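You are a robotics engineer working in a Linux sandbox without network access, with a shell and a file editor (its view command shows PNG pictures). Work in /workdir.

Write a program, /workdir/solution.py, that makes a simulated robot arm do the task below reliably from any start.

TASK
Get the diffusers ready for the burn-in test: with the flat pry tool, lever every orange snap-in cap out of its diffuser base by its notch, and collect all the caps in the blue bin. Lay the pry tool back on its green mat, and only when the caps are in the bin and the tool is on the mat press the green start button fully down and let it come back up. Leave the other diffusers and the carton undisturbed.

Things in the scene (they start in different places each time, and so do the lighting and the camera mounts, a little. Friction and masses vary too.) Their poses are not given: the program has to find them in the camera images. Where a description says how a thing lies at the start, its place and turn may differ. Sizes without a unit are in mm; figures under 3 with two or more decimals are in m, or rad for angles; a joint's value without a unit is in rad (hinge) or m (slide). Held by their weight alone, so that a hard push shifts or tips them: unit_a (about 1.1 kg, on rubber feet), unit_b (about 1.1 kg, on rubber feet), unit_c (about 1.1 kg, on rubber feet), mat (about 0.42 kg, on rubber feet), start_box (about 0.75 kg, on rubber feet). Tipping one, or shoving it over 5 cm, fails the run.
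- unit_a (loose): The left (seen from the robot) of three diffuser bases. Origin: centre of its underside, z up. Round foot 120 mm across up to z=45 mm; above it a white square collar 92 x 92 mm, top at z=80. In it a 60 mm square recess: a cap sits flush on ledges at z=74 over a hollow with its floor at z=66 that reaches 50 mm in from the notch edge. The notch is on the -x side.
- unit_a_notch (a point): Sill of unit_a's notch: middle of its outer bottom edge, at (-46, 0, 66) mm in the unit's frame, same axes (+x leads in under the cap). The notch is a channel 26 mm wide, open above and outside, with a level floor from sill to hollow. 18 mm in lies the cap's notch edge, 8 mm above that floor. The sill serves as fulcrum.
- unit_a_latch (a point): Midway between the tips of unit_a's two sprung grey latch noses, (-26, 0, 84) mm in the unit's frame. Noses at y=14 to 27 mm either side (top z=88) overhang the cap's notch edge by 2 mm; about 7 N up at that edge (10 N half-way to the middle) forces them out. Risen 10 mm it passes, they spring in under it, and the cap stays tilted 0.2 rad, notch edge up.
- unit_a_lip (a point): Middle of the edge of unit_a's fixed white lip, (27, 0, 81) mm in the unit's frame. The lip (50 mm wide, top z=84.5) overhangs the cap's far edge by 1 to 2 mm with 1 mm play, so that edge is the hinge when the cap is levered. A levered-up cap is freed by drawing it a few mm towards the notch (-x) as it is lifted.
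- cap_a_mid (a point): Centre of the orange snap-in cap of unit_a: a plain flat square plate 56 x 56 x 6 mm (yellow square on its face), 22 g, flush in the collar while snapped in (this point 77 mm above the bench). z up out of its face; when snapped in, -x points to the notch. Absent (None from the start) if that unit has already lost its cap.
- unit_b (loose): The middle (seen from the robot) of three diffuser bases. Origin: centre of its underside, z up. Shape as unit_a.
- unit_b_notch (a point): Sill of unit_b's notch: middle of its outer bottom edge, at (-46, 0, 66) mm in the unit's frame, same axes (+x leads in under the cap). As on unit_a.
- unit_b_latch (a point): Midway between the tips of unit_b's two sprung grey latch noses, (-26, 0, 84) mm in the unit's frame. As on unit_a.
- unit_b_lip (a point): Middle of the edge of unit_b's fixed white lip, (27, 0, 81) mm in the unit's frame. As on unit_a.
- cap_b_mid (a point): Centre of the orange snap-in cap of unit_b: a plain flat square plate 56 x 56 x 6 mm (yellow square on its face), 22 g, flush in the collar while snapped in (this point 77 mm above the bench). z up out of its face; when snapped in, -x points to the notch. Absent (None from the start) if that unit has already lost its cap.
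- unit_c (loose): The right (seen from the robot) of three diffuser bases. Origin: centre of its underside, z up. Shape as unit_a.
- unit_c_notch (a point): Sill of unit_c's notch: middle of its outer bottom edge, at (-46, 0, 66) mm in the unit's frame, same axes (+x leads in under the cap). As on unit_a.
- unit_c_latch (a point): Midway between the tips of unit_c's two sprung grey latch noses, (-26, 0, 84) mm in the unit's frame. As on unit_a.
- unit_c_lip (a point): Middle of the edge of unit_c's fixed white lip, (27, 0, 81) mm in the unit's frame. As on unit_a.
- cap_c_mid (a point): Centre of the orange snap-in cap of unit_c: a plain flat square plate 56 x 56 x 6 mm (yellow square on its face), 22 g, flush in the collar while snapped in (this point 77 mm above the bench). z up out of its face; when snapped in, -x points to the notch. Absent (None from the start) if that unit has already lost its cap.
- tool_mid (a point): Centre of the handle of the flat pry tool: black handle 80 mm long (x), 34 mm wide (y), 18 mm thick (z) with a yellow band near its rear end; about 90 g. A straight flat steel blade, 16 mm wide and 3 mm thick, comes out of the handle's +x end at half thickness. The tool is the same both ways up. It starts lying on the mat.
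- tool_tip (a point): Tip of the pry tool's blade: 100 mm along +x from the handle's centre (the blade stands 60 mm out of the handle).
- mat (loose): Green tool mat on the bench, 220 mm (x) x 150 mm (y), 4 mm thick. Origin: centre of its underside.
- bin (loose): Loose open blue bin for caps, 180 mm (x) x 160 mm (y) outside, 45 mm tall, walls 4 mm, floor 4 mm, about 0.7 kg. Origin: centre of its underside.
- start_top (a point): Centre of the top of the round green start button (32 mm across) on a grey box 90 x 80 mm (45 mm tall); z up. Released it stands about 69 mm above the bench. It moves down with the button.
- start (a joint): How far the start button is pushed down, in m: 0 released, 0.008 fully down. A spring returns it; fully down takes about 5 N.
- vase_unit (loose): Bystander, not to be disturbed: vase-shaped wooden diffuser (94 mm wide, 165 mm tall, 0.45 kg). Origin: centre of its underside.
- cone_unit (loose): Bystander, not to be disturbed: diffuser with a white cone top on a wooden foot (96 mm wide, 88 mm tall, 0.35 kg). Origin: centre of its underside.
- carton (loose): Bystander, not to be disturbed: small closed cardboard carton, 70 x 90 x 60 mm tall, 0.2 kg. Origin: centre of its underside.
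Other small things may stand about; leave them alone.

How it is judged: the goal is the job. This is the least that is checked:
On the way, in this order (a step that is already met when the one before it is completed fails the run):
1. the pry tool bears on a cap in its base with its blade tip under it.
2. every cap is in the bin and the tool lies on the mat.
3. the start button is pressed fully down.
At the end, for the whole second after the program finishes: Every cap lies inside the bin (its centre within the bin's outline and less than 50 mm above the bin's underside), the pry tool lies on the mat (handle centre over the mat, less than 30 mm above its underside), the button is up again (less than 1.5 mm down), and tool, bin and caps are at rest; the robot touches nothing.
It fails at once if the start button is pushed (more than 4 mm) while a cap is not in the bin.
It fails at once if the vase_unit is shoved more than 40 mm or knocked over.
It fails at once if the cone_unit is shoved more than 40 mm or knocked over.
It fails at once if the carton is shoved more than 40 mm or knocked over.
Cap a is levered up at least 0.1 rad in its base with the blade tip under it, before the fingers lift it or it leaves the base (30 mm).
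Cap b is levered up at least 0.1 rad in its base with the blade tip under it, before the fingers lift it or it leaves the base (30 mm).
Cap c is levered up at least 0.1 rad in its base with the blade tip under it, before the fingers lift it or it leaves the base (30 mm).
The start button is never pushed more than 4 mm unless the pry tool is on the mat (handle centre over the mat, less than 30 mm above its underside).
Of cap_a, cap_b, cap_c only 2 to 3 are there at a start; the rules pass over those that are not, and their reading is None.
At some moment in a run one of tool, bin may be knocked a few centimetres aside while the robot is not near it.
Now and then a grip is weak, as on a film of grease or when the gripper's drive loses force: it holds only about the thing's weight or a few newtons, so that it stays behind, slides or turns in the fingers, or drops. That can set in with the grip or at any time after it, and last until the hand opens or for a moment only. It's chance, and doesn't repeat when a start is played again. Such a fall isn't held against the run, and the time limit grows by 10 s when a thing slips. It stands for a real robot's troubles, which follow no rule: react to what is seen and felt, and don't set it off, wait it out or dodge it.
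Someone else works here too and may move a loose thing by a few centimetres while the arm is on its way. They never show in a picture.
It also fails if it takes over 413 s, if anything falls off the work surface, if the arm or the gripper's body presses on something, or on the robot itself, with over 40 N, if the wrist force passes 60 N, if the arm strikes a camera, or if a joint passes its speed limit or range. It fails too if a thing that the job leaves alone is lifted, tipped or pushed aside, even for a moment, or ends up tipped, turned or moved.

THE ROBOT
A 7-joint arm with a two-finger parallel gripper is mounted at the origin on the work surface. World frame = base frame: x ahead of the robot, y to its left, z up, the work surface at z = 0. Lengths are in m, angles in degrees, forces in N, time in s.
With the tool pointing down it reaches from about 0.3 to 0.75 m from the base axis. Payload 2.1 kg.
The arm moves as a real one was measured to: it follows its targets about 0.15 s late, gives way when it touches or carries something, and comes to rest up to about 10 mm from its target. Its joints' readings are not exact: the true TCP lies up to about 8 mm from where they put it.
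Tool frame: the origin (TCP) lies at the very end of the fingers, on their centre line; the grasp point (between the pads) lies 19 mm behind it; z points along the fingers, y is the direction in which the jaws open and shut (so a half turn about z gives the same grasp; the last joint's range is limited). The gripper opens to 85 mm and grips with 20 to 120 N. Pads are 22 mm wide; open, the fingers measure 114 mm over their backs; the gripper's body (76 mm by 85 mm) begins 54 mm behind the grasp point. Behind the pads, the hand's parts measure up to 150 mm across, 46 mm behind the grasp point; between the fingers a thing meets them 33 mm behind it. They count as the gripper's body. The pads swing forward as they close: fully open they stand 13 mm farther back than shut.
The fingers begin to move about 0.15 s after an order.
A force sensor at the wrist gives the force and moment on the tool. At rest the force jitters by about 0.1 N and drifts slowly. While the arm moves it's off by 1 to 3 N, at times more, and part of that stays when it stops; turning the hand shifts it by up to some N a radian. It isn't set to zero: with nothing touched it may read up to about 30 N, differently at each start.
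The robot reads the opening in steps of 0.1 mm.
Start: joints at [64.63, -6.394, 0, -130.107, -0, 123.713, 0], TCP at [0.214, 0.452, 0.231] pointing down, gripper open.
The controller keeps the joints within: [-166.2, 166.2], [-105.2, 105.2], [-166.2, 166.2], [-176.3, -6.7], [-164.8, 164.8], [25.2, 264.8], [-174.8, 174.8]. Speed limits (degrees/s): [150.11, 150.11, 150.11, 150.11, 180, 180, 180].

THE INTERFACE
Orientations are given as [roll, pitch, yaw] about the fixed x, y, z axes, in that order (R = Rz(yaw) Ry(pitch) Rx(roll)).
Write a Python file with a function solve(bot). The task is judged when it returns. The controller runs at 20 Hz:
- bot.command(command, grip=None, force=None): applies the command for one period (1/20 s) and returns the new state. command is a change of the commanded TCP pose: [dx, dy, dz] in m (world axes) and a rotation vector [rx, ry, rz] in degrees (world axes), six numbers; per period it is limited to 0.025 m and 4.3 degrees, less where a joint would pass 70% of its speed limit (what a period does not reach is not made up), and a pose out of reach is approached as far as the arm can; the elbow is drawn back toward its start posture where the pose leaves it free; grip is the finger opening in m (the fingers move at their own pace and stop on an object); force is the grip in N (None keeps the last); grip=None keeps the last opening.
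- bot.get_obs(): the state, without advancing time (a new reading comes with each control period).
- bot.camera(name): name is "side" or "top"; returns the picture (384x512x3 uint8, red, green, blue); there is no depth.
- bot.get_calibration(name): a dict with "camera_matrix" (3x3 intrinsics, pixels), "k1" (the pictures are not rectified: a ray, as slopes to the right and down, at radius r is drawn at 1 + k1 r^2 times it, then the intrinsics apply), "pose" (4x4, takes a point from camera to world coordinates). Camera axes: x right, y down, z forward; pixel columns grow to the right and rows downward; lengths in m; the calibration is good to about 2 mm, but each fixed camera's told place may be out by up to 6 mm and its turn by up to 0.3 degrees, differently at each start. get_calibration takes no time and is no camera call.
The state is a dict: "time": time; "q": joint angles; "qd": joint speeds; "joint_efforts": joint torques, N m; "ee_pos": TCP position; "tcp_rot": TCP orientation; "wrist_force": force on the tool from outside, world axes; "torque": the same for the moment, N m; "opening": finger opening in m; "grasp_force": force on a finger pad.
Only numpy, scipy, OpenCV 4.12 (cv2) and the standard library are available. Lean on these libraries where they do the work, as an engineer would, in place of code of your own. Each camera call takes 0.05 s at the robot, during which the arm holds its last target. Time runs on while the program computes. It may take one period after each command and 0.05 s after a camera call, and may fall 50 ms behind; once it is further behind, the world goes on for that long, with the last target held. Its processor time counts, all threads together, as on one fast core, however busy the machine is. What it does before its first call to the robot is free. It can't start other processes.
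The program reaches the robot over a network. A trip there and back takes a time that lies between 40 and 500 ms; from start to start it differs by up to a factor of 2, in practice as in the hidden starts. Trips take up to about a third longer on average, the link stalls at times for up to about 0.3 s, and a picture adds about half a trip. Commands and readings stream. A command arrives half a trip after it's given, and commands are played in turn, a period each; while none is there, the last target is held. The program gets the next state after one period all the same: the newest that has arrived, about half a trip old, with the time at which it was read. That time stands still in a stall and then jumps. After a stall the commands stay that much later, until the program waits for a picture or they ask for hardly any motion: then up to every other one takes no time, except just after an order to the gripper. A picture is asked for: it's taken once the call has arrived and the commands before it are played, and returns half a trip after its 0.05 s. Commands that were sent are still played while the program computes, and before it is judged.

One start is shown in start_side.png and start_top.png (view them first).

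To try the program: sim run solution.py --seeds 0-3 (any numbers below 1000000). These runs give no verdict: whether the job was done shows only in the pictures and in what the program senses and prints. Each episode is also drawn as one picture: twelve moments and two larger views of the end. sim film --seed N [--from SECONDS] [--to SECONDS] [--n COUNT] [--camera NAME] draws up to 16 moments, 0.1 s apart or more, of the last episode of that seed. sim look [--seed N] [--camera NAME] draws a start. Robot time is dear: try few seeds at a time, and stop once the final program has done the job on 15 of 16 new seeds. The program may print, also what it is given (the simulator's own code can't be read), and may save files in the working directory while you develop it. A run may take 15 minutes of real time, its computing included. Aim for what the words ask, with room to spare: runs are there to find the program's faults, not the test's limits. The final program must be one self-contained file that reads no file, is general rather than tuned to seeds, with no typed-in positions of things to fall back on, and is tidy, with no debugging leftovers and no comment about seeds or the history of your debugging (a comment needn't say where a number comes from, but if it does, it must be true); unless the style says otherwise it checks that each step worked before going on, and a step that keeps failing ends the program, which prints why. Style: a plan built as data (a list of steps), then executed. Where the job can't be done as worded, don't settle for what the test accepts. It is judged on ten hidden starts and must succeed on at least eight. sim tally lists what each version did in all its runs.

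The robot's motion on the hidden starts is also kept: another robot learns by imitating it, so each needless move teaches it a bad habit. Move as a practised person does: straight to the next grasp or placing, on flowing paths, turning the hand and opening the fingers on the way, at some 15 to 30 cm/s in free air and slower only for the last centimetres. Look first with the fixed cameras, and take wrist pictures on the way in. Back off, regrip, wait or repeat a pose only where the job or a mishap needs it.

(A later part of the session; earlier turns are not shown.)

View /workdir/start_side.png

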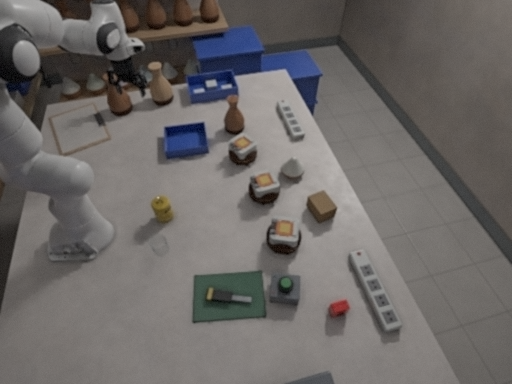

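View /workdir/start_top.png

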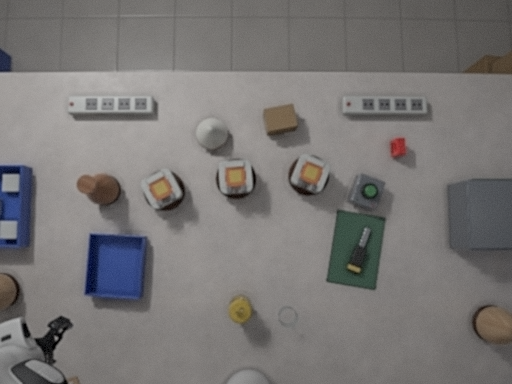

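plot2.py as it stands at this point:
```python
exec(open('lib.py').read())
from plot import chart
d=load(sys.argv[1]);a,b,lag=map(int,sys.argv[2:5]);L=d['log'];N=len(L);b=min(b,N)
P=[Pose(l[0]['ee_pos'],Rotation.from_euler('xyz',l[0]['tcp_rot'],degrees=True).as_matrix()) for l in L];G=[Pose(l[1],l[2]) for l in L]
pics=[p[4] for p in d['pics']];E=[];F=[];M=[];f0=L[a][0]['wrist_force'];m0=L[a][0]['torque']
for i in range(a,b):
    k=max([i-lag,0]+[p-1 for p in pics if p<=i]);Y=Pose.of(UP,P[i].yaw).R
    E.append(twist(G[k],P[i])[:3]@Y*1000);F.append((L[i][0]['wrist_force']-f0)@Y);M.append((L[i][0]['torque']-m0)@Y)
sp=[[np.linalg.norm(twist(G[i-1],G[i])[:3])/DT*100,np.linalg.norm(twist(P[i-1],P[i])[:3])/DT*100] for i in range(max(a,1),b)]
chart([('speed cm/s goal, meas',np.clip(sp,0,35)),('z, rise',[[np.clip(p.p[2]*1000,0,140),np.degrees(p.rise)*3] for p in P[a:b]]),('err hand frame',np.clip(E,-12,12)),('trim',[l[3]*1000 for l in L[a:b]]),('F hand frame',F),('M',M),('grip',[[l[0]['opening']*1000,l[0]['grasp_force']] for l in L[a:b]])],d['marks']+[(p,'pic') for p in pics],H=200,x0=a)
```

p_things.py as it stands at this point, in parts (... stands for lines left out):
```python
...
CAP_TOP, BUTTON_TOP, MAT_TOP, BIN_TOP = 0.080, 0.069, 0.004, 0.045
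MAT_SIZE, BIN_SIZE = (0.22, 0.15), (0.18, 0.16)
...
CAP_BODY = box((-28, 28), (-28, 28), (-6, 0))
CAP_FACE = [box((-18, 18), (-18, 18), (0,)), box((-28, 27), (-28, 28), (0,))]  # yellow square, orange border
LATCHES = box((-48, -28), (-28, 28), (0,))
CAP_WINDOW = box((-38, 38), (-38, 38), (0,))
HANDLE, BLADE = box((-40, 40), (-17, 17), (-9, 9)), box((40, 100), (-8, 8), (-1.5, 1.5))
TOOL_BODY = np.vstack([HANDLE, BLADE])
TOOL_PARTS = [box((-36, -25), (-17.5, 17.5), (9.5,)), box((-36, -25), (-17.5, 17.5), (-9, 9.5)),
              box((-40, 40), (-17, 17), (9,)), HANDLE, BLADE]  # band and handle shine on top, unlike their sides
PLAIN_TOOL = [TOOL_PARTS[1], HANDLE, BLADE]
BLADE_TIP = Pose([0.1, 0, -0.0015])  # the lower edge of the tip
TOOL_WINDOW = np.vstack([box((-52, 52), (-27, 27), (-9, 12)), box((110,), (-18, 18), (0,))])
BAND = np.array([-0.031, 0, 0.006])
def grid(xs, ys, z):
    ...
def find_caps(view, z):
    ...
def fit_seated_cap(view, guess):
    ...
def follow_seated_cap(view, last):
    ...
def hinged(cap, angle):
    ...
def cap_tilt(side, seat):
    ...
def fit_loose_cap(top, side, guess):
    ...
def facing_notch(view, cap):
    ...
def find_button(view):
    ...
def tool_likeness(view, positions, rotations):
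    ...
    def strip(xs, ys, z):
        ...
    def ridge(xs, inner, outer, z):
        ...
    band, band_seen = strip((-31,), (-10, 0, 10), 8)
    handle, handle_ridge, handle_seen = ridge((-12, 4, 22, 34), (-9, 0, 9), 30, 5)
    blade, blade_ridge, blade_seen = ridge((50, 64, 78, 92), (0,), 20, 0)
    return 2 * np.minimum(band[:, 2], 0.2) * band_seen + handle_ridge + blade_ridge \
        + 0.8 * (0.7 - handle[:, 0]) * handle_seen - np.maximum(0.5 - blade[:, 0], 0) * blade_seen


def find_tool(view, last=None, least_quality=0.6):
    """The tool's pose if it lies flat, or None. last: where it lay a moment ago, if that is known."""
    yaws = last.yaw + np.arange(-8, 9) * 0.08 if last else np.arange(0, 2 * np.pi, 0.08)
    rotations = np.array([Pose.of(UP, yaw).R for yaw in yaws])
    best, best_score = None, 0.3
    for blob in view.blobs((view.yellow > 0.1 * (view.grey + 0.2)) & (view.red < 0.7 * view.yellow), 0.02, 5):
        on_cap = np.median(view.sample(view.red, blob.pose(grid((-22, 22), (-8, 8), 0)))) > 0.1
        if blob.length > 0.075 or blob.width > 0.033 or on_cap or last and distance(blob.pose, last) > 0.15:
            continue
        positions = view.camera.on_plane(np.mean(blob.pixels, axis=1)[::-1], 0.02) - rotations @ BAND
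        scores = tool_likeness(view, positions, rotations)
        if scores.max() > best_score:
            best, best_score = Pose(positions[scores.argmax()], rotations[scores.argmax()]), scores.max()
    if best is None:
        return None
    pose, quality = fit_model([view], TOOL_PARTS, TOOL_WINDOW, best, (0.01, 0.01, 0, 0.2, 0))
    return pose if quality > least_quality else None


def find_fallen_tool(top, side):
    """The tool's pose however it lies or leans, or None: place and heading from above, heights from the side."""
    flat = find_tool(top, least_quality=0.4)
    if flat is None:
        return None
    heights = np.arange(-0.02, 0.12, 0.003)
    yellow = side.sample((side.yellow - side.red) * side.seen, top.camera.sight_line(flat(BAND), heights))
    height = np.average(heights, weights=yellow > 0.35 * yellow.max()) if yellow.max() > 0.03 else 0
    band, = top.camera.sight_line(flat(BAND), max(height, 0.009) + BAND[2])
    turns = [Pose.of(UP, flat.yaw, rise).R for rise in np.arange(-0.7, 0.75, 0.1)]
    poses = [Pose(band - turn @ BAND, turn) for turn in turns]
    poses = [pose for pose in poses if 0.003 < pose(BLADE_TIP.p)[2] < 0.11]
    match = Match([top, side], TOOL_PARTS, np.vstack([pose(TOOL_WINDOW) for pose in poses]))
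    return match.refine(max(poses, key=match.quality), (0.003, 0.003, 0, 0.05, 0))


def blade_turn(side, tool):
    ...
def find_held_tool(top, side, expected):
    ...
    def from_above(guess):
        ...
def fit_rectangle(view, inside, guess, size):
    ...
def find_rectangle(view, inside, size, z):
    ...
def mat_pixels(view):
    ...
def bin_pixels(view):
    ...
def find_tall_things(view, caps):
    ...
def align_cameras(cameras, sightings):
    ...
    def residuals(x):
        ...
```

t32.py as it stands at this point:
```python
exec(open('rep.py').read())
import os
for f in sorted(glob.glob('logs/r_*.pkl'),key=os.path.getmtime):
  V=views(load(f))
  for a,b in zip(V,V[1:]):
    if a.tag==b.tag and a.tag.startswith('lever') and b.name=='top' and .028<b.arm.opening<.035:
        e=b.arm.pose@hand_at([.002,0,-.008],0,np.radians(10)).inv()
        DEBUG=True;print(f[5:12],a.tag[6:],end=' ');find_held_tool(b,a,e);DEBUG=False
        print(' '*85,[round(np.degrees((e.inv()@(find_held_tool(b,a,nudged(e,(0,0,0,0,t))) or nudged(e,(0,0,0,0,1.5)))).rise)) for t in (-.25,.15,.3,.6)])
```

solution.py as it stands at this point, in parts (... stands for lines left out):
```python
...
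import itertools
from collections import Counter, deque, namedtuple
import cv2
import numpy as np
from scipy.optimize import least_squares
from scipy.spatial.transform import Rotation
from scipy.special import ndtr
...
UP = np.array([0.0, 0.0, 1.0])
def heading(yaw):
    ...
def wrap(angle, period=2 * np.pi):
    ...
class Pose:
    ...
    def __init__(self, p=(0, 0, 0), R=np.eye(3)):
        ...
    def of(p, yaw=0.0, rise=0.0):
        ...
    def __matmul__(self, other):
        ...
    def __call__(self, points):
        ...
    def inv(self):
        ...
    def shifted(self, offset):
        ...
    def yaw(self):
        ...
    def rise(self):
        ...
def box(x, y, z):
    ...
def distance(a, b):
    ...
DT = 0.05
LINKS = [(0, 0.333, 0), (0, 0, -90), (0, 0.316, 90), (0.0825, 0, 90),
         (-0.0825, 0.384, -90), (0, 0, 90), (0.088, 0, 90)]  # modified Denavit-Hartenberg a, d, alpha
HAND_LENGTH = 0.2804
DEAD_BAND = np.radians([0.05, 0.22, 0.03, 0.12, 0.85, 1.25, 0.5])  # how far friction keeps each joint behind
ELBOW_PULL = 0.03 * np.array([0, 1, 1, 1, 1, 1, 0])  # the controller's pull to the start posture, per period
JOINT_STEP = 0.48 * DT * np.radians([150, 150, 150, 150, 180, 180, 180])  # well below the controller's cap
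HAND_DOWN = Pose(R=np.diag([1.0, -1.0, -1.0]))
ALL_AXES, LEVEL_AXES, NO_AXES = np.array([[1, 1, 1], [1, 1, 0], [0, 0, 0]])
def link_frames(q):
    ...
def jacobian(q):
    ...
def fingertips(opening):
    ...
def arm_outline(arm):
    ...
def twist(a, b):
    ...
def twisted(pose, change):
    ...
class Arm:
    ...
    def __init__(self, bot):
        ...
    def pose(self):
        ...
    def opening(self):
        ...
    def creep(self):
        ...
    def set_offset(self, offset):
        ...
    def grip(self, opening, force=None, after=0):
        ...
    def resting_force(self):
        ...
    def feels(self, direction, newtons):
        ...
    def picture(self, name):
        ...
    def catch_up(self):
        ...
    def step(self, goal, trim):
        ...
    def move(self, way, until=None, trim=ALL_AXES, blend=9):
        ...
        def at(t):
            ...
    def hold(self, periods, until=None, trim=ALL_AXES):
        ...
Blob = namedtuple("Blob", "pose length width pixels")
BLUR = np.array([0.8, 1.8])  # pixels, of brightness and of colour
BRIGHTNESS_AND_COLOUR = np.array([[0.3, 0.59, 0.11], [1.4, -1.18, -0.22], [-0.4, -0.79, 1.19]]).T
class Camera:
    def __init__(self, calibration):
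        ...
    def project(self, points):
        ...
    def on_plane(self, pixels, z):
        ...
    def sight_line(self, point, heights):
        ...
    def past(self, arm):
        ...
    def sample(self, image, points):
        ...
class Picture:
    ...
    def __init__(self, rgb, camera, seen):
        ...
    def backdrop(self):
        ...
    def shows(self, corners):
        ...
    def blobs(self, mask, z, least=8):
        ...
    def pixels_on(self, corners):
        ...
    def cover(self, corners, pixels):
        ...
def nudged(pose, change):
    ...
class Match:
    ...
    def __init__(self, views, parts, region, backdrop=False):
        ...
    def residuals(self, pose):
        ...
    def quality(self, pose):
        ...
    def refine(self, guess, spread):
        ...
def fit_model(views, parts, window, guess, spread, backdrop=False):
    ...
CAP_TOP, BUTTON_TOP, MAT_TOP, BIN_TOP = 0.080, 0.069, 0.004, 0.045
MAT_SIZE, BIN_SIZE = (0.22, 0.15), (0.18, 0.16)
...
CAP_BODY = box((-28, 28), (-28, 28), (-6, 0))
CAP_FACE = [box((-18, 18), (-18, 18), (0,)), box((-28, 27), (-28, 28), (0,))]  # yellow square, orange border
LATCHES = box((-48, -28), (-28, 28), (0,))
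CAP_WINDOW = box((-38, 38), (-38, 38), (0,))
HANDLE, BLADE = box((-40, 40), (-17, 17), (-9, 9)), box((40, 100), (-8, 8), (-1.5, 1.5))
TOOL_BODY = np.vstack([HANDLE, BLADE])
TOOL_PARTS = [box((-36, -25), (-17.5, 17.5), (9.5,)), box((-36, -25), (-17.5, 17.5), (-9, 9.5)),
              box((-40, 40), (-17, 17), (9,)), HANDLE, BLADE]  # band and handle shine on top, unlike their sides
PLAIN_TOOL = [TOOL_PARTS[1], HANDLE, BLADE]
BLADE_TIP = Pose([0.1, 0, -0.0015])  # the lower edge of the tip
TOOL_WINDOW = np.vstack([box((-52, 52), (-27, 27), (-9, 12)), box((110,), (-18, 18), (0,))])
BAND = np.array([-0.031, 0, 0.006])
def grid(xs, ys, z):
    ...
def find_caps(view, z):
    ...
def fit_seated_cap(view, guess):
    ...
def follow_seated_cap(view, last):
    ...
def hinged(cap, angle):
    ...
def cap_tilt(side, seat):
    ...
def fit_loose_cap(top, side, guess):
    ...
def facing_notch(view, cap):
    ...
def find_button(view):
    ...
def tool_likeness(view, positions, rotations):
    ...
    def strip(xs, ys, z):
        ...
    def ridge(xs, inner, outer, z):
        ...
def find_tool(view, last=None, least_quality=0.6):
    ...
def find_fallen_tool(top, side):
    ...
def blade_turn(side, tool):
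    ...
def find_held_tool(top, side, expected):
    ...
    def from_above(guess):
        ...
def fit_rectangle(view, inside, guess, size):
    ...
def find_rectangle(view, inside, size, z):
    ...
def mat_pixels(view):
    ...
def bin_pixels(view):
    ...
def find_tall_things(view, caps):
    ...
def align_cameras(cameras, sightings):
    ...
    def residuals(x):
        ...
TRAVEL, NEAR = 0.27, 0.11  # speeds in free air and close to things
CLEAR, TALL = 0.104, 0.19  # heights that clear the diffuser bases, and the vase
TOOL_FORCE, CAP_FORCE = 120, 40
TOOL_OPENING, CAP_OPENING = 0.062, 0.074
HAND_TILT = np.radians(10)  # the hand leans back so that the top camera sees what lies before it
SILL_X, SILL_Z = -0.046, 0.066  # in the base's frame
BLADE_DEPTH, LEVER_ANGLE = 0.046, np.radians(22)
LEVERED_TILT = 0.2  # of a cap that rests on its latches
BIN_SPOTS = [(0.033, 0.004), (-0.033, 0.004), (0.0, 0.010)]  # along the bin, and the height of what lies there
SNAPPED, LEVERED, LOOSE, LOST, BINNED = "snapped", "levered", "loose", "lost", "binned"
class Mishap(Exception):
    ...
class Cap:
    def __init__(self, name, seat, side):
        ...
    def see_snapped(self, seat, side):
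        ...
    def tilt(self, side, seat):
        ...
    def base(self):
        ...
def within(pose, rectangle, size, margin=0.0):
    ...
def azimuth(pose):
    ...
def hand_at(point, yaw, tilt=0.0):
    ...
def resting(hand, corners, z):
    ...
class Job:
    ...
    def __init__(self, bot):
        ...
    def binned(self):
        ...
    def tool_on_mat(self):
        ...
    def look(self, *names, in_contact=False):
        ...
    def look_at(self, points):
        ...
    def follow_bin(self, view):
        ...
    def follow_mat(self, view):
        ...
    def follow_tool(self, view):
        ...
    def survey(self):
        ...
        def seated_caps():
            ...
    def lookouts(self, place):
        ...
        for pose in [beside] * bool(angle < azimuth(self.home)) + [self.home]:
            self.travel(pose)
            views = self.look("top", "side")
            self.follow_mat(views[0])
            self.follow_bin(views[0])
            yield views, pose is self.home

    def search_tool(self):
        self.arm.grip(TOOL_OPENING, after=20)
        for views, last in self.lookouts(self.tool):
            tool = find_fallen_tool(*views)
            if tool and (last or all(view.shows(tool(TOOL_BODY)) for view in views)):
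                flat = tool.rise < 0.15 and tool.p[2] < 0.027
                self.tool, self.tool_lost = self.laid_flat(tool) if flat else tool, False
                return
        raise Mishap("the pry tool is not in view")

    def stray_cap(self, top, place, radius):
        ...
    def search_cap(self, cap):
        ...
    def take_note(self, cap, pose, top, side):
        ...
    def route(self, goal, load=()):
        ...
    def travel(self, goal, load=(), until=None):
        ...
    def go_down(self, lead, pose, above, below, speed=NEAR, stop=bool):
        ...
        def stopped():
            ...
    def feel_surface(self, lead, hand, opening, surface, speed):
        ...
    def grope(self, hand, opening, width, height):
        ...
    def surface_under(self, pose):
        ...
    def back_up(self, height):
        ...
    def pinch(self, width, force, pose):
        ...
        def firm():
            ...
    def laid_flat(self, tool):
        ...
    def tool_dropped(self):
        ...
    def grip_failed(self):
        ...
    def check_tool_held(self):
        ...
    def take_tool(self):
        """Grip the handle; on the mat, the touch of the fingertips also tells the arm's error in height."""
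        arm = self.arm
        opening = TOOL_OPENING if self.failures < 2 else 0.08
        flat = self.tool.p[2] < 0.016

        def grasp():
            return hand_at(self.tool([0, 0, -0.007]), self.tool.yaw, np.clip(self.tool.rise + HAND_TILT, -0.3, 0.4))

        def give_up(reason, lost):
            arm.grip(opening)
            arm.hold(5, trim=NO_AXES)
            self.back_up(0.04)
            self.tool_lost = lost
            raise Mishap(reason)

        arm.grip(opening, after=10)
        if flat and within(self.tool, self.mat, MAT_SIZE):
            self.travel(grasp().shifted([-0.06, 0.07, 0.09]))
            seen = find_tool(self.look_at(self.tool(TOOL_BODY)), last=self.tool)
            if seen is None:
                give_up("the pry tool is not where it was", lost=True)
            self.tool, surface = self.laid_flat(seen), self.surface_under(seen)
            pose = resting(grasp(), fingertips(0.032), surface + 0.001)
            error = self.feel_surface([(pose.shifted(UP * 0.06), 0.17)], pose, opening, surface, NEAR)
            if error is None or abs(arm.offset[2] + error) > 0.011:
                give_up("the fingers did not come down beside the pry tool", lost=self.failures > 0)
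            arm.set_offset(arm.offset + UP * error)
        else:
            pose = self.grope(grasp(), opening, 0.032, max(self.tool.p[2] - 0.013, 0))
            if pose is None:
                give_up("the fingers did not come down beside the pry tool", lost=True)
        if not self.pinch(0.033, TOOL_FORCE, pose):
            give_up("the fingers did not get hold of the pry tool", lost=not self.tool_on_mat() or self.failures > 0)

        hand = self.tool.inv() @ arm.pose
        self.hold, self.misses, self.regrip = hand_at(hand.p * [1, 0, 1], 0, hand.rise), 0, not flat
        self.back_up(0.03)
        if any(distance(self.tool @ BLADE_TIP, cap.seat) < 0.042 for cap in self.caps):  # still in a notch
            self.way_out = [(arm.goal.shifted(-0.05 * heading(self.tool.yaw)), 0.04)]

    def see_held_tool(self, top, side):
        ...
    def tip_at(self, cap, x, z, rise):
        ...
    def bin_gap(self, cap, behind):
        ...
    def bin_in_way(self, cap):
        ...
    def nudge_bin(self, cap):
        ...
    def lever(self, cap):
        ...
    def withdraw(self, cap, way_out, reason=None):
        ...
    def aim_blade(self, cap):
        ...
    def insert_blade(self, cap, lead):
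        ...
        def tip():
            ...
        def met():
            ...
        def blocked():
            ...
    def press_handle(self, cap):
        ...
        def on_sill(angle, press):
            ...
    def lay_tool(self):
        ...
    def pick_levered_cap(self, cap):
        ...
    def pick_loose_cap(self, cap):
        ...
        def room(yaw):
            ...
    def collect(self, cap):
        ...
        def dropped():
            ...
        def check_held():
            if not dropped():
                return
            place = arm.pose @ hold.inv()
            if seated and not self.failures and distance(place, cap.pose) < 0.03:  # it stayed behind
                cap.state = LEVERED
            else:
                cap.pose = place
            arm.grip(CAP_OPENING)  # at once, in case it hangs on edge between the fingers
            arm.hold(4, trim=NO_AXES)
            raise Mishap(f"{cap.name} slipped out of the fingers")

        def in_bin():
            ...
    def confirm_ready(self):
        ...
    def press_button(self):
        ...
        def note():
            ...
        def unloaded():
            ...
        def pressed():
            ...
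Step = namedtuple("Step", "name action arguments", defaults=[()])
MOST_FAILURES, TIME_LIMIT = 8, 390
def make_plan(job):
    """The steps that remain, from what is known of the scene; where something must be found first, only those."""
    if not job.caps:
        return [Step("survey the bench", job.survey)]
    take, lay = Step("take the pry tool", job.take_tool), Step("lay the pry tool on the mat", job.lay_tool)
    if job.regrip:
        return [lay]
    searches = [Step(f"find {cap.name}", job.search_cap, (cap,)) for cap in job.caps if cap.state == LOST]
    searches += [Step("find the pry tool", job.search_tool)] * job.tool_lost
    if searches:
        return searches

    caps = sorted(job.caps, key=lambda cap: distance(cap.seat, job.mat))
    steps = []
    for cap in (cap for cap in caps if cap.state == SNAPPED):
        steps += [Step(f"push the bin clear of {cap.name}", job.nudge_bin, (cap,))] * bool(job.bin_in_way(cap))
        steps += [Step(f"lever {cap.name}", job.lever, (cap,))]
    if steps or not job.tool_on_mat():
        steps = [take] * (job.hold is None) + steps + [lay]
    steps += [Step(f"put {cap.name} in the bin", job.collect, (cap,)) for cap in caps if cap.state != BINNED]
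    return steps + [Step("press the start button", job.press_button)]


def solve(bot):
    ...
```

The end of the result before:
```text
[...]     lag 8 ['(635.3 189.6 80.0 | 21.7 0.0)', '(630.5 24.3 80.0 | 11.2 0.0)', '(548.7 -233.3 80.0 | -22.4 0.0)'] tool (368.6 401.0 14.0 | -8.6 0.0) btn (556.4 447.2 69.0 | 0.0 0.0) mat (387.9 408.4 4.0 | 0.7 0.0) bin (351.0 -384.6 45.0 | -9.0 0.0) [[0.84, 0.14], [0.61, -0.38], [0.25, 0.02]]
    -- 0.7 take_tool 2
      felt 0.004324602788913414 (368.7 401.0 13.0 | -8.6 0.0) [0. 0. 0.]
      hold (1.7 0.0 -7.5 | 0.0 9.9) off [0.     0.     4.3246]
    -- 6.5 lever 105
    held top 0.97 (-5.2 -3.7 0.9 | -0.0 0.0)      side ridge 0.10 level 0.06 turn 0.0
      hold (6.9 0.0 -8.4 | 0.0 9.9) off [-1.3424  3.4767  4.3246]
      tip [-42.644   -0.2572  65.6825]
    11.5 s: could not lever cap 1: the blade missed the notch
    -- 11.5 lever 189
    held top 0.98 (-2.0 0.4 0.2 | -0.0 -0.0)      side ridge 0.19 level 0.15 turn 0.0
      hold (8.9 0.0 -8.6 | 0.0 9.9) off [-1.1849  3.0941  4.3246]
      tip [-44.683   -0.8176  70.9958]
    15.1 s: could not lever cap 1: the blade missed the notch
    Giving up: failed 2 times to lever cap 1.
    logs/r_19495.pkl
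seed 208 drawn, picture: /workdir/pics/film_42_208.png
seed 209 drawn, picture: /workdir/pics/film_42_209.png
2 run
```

```bash
cd /workdir && cat > t36.py <<'E'
exec(open('rep.py').read())
T=[]
V=views(load('logs/r_29160.pkl'))
for v in V:
    if v.tag.startswith('take_tool') and int(v.tag.split()[1])>1000 or v.tag.startswith('collect 9') and v.name=='top':
        p=find_tool(v);print(v.tag,v.name,fmt(p))
        if p:T+=[draw(v,p,[],h=30,k=7),draw(v,p,PLAIN_TOOL,h=30,k=7)]
while len(T)%4:T.append(T[0]*0)
V=views(load('logs/r_19495.pkl'))
for a,b in zip(V,V[1:]):
    if a.tag==b.tag and a.tag.startswith('lever'):
        e=b.arm.pose@hand_at([.002,0,-.008],0,np.radians(10)).inv();p=find_held_tool(b,a,e);T+=[draw(v,p,x,h=30,k=7) for v in (a,b) for x in ([],PLAIN_TOOL)]
sheet(T)
E
python3 t36.py; python3 plot2.py logs/r_19495.pkl 70 260 8
```

View /workdir/v2.png

View /workdir/v.png

```text
collect 989 top (303.4 265.3 14.0 | -17.0 0.0)
take_tool 1215 top (303.8 265.7 14.0 | -16.4 0.0)
take_tool 1292 top (300.2 271.3 14.0 | -23.2 0.0)
```

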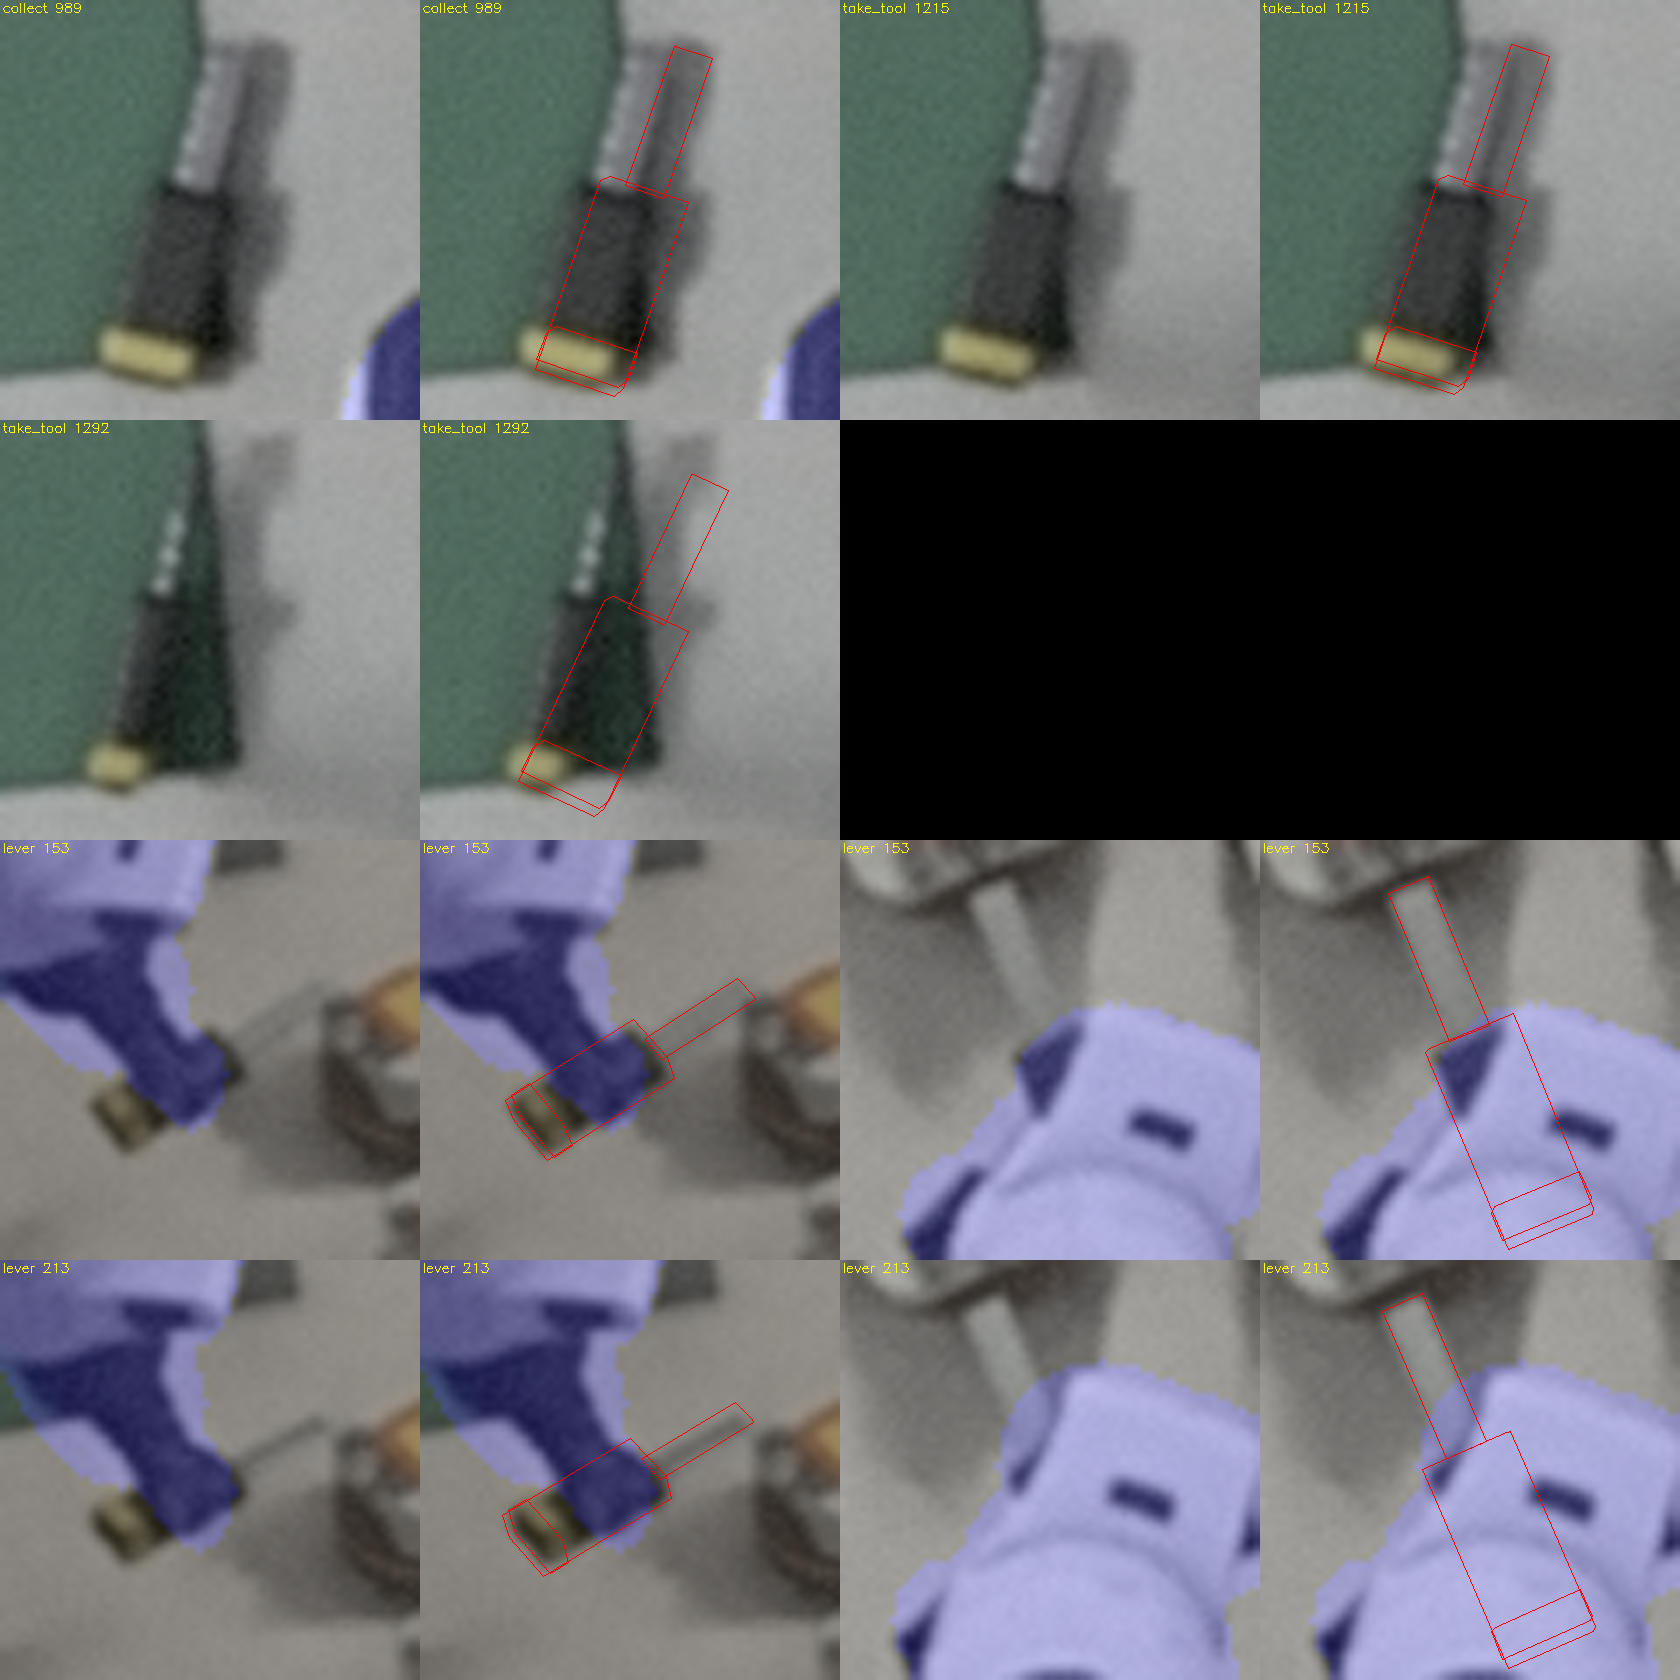

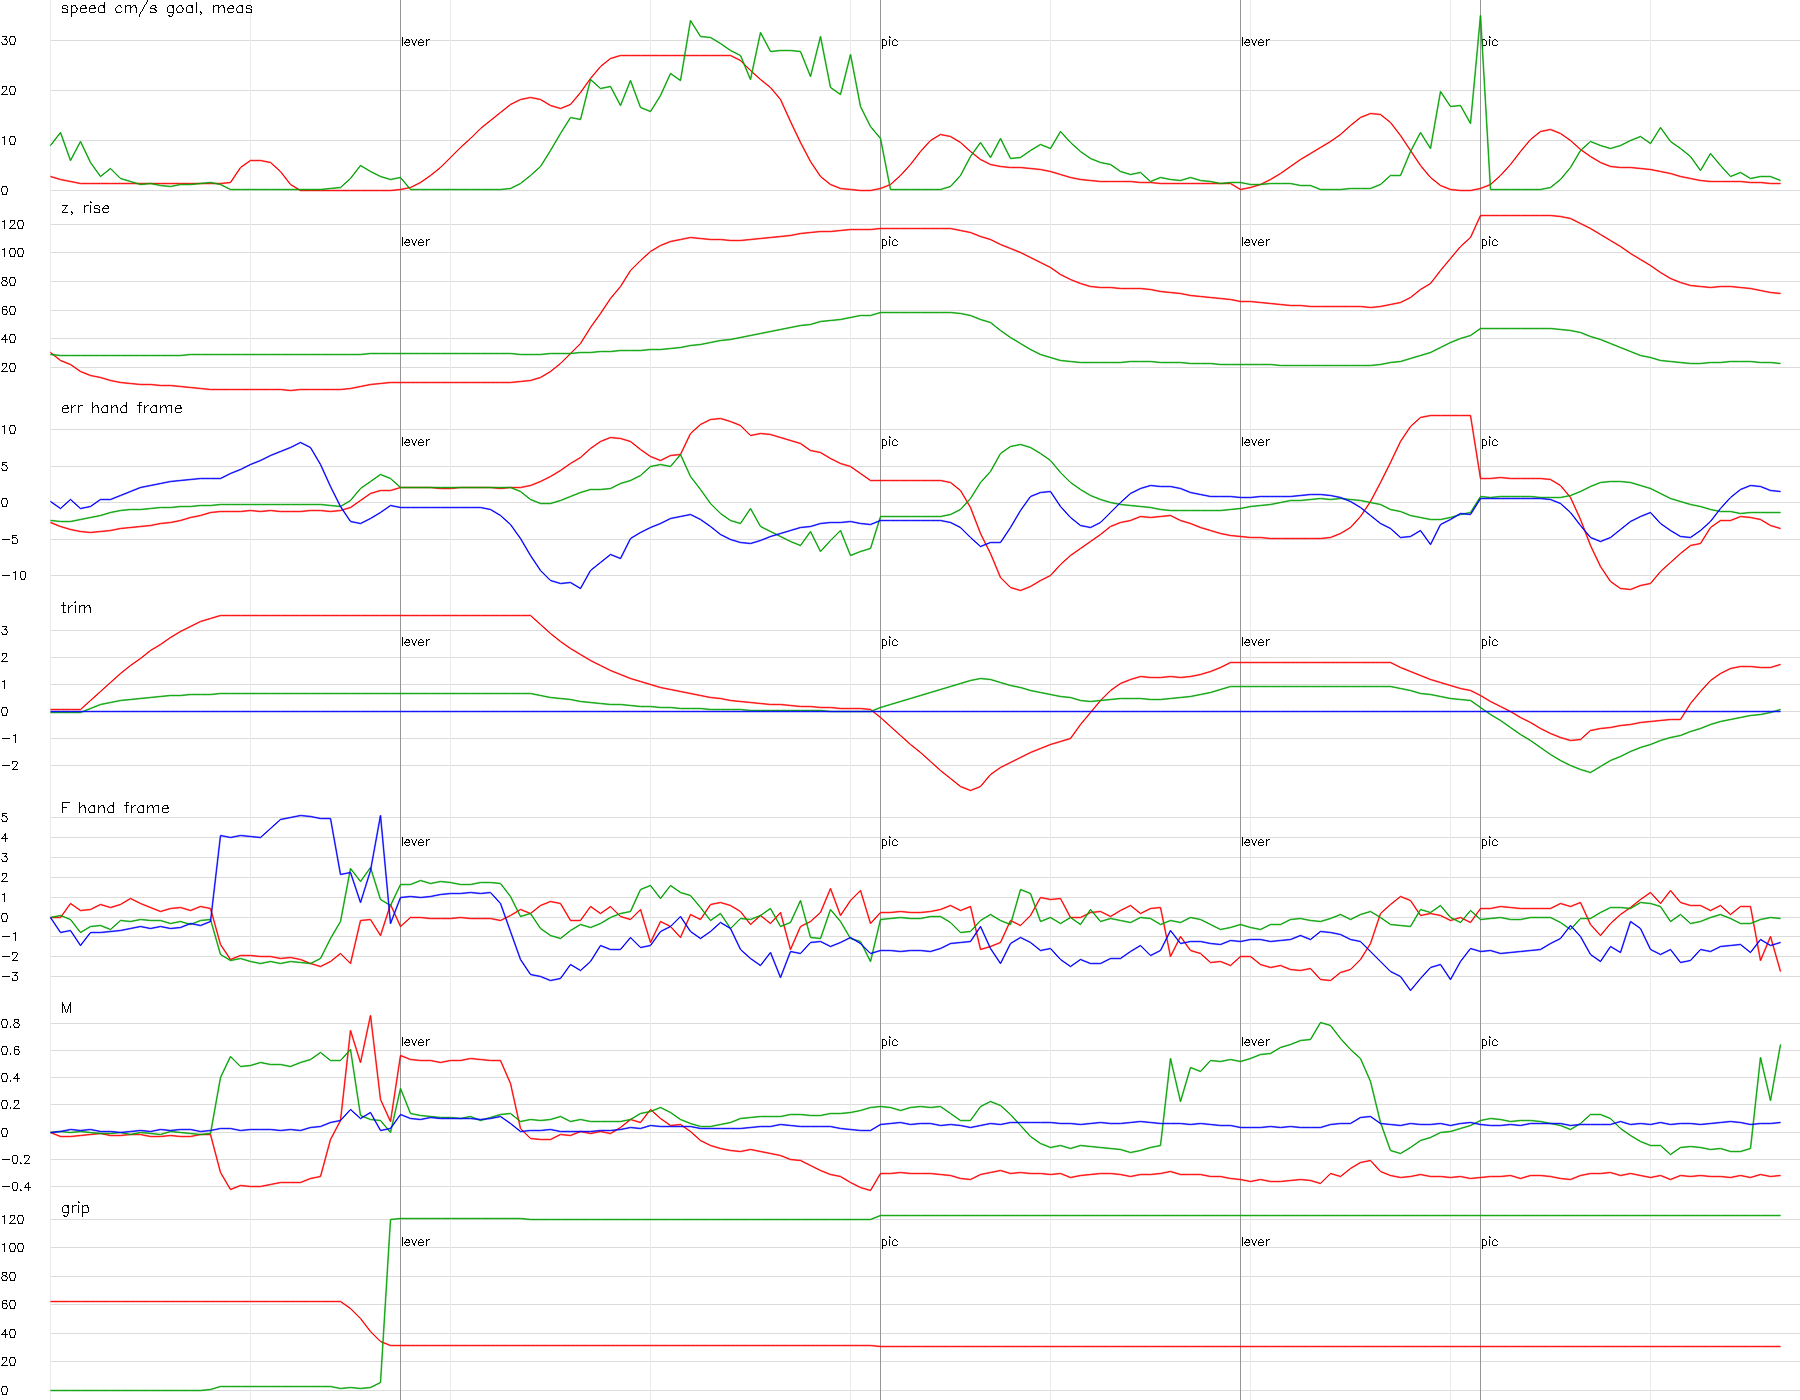

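```bash
cd /workdir && cp p_things.py old_things.py && python3 - <<'E'
s=open('p_things.py').read()
a=s.index("def find_tool(view");b=s.index("def find_fallen_tool")
s=s[:a]+'''def find_tool(view, last=None, least_score=0.45):
    """The tool's pose if it lies flat, or None. last: where it lay a moment ago, if that is known.

    Its place is taken from the yellow band alone, as the black handle is hard to tell from its shadow."""
    yaws = last.yaw + np.arange(-32, 33) * 0.02 if last else np.arange(0, 2 * np.pi, 0.02)
    rotations = np.array([Pose.of(UP, yaw).R for yaw in yaws])
    best, best_score = None, least_score
    for blob in view.blobs((view.yellow > 0.1 * (view.grey + 0.2)) & (view.red < 0.7 * view.yellow), 0.02, 5):
        on_cap = np.median(view.sample(view.red, blob.pose(grid((-22, 22), (-8, 8), 0)))) > 0.1
        if blob.length > 0.075 or blob.width > 0.033 or on_cap or last and distance(blob.pose, last) > 0.15:
            continue
        band = view.camera.on_plane(np.average(blob.pixels, axis=1, weights=view.yellow[blob.pixels])[::-1], 0.02)
        scores = tool_likeness(view, band - rotations @ BAND, rotations)
        if scores.max() > best_score:
            weights = np.maximum(scores - 0.9 * scores.max(), 0)
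            turn = Pose.of(UP, np.angle(weights @ np.exp(1j * yaws))).R
            best, best_score = Pose(band - turn @ BAND, turn), scores.max()
    if DEBUG: print('score %.2f'%best_score,end=' ')
    return best


'''+s[b:]
s=s.replace("find_tool(top, least_quality=0.4)","find_tool(top, least_score=0.35)")
open('p_things.py','w').write(s)
E
cat > t37.py <<'E'
exec(open('rep.py').read())
import os
src=open('old_things.py').read();exec(src[src.index('def find_tool(view'):src.index('def find_fallen_tool')].replace('def find_tool','def old_tool'))
T=[];D=[]
for f in sorted(glob.glob('logs/r_*.pkl'),key=os.path.getmtime):
  for v in views(load(f)):
    if v.tag.split()[0] in('take_tool','search_tool') and not(v.tag.startswith('search') and v.name=='side'):
        o=old_tool(v);DEBUG=True;n=find_tool(v);DEBUG=False
        print(f[5:12],v.tag,v.name,fmt(o),fmt(o.inv()@n) if o and n else fmt(n))
        if n and (not o or abs((o.inv()@n).p[1])>.0025 or abs((o.inv()@n).yaw)>.05): T.append(draw(v,n,PLAIN_TOOL,h=30,k=5))
sheet(T[:24],6)
# false alarms: pictures in which the tool is in the hand
for f in sorted(glob.glob('logs/r_*.pkl'),key=os.path.getmtime):
  for v in views(load(f)):
    if v.tag.startswith('lever') and v.name=='top':
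        n=find_tool(v,least_score=.2)
        if n and distance(n,v.arm.pose)>.06: DEBUG=True;find_tool(v,least_score=.2);DEBUG=False;print('false?',f,v.tag,fmt(n))
E
python3 t37.py
```

View /workdir/v2.png

```text
score 0.84 r_52332 take_tool 40 top (449.8 335.5 14.0 | -5.4 0.0) (1.5 -1.9 0.0 | -2.6 0.0)
score 1.10 r_95767 take_tool 34 top (394.0 339.0 14.0 | 14.2 0.0) (1.8 -1.5 0.0 | -1.9 0.0)
score 1.29 r_32849 take_tool 35 top (388.4 382.4 14.0 | 7.9 0.0) (0.4 -0.4 0.0 | -0.1 0.0)
score 1.33 r_56731 take_tool 85 top (362.1 -400.7 14.0 | 7.7 0.0) (1.3 0.1 0.0 | -0.7 0.0)
score 1.25 r_15432 take_tool 82 top (393.0 -365.5 14.0 | -6.6 0.0) (0.9 -0.6 0.0 | -0.4 0.0)
score 1.16 r_1118. take_tool 37 top (422.3 400.2 14.0 | 3.8 0.0) (0.7 -0.6 0.0 | -0.5 0.0)
score 1.08 r_1118. search_tool 364 top (449.1 120.1 14.0 | 1.9 0.0) (0.3 -0.4 0.0 | -4.4 0.0)
score 1.21 r_1118. take_tool 586 top (421.0 403.8 14.0 | 15.9 0.0) (1.1 -0.5 0.0 | -1.0 0.0)
score 1.28 r_87728 take_tool 40 top (429.3 396.8 14.0 | -5.0 0.0) (1.4 -1.0 0.0 | -0.5 0.0)
score 1.29 r_87728 search_tool 221 top (472.1 174.9 14.0 | -56.3 0.0) (0.7 0.6 0.0 | -1.9 0.0)
score 1.29 r_87728 take_tool 270 top (471.9 174.8 14.0 | -56.2 0.0) (0.7 0.9 0.0 | -2.0 0.0)
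score 1.35 r_18240 take_tool 86 top (352.0 -403.8 14.0 | -0.1 0.0) (0.9 -0.1 0.0 | -0.7 0.0)
score 1.20 r_18240 take_tool 436 side (338.5 -399.0 14.0 | -13.1 0.0) (0.7 -0.9 0.0 | -0.4 0.0)
score 1.19 r_18240 take_tool 1125 side (336.4 -406.0 14.0 | -12.0 0.0) (1.1 -1.3 0.0 | -0.2 0.0)
score 1.19 r_18240 take_tool 1248 side (337.9 -400.6 14.0 | -10.2 0.0) (0.8 -0.8 0.0 | -0.5 0.0)
score 1.02 r_8272. take_tool 46 top (368.3 414.7 14.0 | -24.1 0.0) (2.3 -3.3 0.0 | 0.6 0.0)
score 1.01 r_8272. search_tool 330 top None (460.0 202.5 14.0 | -11.0 0.0)
score 1.04 r_8272. take_tool 564 top (366.0 409.0 14.0 | -11.2 0.0) (1.5 -2.6 0.0 | 0.1 0.0)
score 0.99 r_8272. take_tool 1874 top (285.9 441.0 14.0 | -6.4 0.0) (1.6 -2.0 0.0 | -0.1 0.0)
score 1.14 r_33470 take_tool 83 top (434.2 -377.7 14.0 | 11.1 0.0) (1.1 0.3 0.0 | -0.3 0.0)
score 1.23 r_15406 take_tool 83 top (441.3 -376.9 14.0 | 0.2 0.0) (1.3 -0.3 0.0 | -0.9 0.0)
score 1.10 r_17748 take_tool 39 top (417.8 419.4 14.0 | -1.3 0.0) (1.6 -2.2 0.0 | -0.9 0.0)
score 1.16 r_94599 take_tool 41 top (334.6 343.8 14.0 | -8.6 0.0) (1.6 -1.2 0.0 | -0.8 0.0)
score 1.26 r_61441 take_tool 35 top (331.6 379.8 14.0 | 9.2 0.0) (1.0 -1.1 0.0 | -0.8 0.0)
score 1.35 r_6609. take_tool 84 top (423.5 -395.7 14.0 | -4.5 0.0) (0.5 0.1 0.0 | -1.8 0.0)
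score 1.34 r_6609. take_tool 386 side (421.2 -377.7 14.0 | 1.7 0.0) (1.2 -1.2 0.0 | -1.3 0.0)
score 1.15 r_19495 take_tool 41 top (368.7 401.0 14.0 | -8.6 0.0) (1.0 -0.9 0.0 | 0.2 0.0)
score 1.29 r_29160 take_tool 36 top (339.9 351.5 14.0 | 5.1 0.0) (1.2 -1.7 0.0 | -0.9 0.0)
score 1.19 r_29160 take_tool 1215 top (303.8 265.7 14.0 | -16.4 0.0) (-0.0 4.1 0.0 | -4.1 0.0)
score 1.07 r_29160 take_tool 1292 top (300.2 271.3 14.0 | -23.2 0.0) (0.0 9.1 0.0 | -6.1 0.0)
score 0.88 false? logs/r_52332.pkl lever 150 (276.4 24.9 14.0 | 53.1 0.0)
score 0.47 false? logs/r_52332.pkl lever 331 (748.4 -149.3 14.0 | 138.7 0.0)
score 0.39 false? logs/r_52332.pkl lever 510 (768.2 -185.2 14.0 | -150.8 0.0)
score 0.21 false? logs/r_32849.pkl lever 486 (254.1 21.6 14.0 | -142.2 0.0)
score 0.95 false? logs/r_18240.pkl lever 774 (237.9 9.1 14.0 | -43.0 0.0)
score 0.94 false? logs/r_18240.pkl lever 916 (242.4 11.2 14.0 | -41.2 0.0)
score 1.10 false? logs/r_18240.pkl lever 1389 (239.7 10.5 14.0 | -37.3 0.0)
score 0.35 false? logs/r_8272.pkl lever 867 (226.6 -3.2 14.0 | -55.3 0.0)
score 0.26 false? logs/r_94599.pkl lever 145 (621.4 -47.2 14.0 | -175.9 0.0)
score 0.31 false? logs/r_94599.pkl lever 425 (624.0 -45.7 14.0 | 177.5 0.0)
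score 0.48 false? logs/r_61441.pkl lever 493 (278.2 44.5 14.0 | -31.1 0.0)
```

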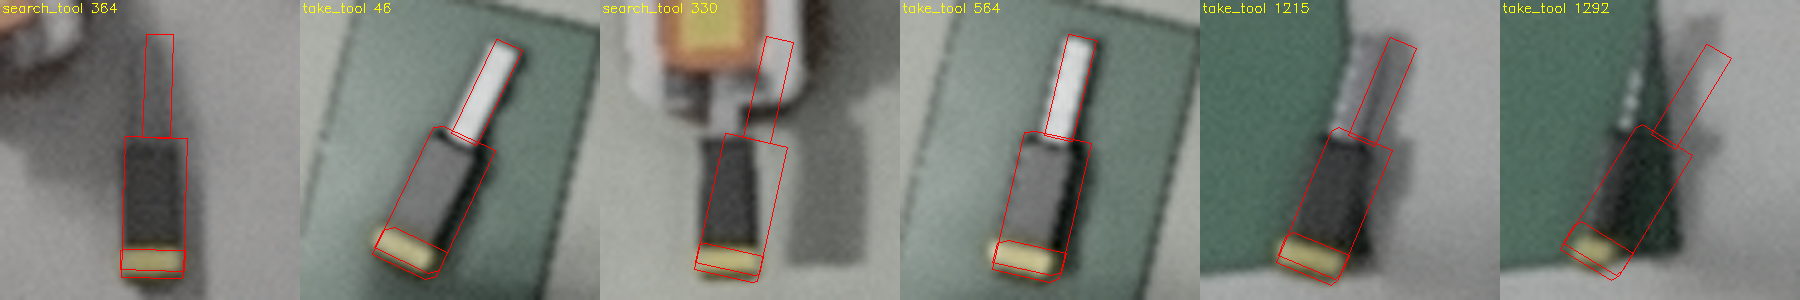

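Call bash:
```json
{"restart": true}
```

```bash
cd /workdir && cp old_things.py p_things.py && cp solution.py kept_8d849.py && md5sum solution.py && python3 - <<'E'
s=open('solution.py').read()
for a,b in [
("            arm.grip(CAP_OPENING)  # at once, in case it hangs on edge between the fingers\n            arm.hold(4, trim=NO_AXES)\n",""),
("        opening = TOOL_OPENING if self.failures < 2 else 0.08\n",
 "        opening = 0.08 if self.offsets or self.failures else TOOL_OPENING  # wider once it may have been displaced\n")]:
    assert a in s,a
    s=s.replace(a,b)
open('cand.py','w').write(s)
E
python3 -m pyflakes cand.py; awk 'length>120{print NR": "length}' cand.py; timeout 20 sim tally | tail -25; timeout 400 sim run cand.py --seeds 208,209,212,213
```

```text
8d849abb5dc4b10c1c5e1dd2f8af96dc  solution.py
versions 1-13: 17 runs
version 14, exp.py: 1 runs, on seeds 33; peak wrist force 34 N, highest fall 87 mm, largest shift of a thing to be left alone 0 mm
version 15, exp.py: 1 runs, on seeds 33; peak wrist force 20 N, highest fall 31 mm, largest shift of a thing to be left alone 0 mm
version 16, exp.py: 4 runs, on seeds 27,41,73,105; peak wrist force 42 N, highest fall 8 mm, largest shift of a thing to be left alone 0 mm
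version 17, exp.py: 1 runs, on seeds 105; peak wrist force 14 N, highest fall 1 mm, largest shift of a thing to be left alone 0 mm
version 18, solution.py: 4 runs, on seeds 200-203; peak wrist force 22 N, highest fall 4 mm, largest shift of a thing to be left alone 0 mm
version 19, exp.py: 1 runs, on seeds 203; peak wrist force 10 N, highest fall 2 mm, largest shift of a thing to be left alone 0 mm
version 20, exp.py: 1 runs, on seeds 203; peak wrist force 21 N, highest fall 5 mm, largest shift of a thing to be left alone 0 mm
version 21, solution.py: 4 runs, on seeds 204-207; peak wrist force 23 N, highest fall 67 mm, largest shift of a thing to be left alone 0 mm
version 22, exp.py: 1 runs, on seeds 205; peak wrist force 11 N, highest fall 0 mm, largest shift of a thing to be left alone 0 mm
version 23, exp.py: 1 runs, on seeds 205; peak wrist force 11 N, highest fall 0 mm, largest shift of a thing to be left alone 0 mm
version 24, solution.py as it stands: 4 runs, on seeds 208-211; peak wrist force 24 N, highest fall 4 mm, largest shift of a thing to be left alone 0 mm
version 25, exp.py: 2 runs, on seeds 208-209; peak wrist force 14 N, highest fall 1 mm, largest shift of a thing to be left alone 0 mm
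seed 208: ran (97.32 s, 1.12 s of it while the program computed)
  peaks (forces smoothed over 0.04 s; joint_speed as a share of its limit): {'wrist_N': 17.03, 'joint_speed': 0.6}; upsets: ['tool knocked at 46.6 s']
  printed:
    Done after 95.7 s.
seed 209: ran (78.84 s, 0.92 s of it while the program computed)
  peaks (forces smoothed over 0.04 s; joint_speed as a share of its limit): {'wrist_N': 24.17, 'joint_speed': 0.56}
  printed:
    Done after 77.3 s.
seed 212: ran (60.45 s, 0.66 s of it while the program computed)
  peaks (forces smoothed over 0.04 s; joint_speed as a share of its limit): {'wrist_N': 14.34, 'joint_speed': 0.56}
  printed:
    Done after 58.9 s.
seed 213: ran (85.06 s, 0.82 s of it while the program computed)
  peaks (forces smoothed over 0.04 s; joint_speed as a share of its limit): {'wrist_N': 15.98, 'joint_speed': 0.55}
  printed:
    48.2 s: could not put cap 3 in the bin: cap 3 slipped out of the fingers
    Done after 83.5 s.
seed 208 drawn, picture: /workdir/pics/film_46_208.png
seed 209 drawn, picture: /workdir/pics/film_46_209.png
seed 212 drawn, picture: /workdir/pics/film_46_212.png
seed 213 drawn, picture: /workdir/pics/film_46_213.png
4 run
```

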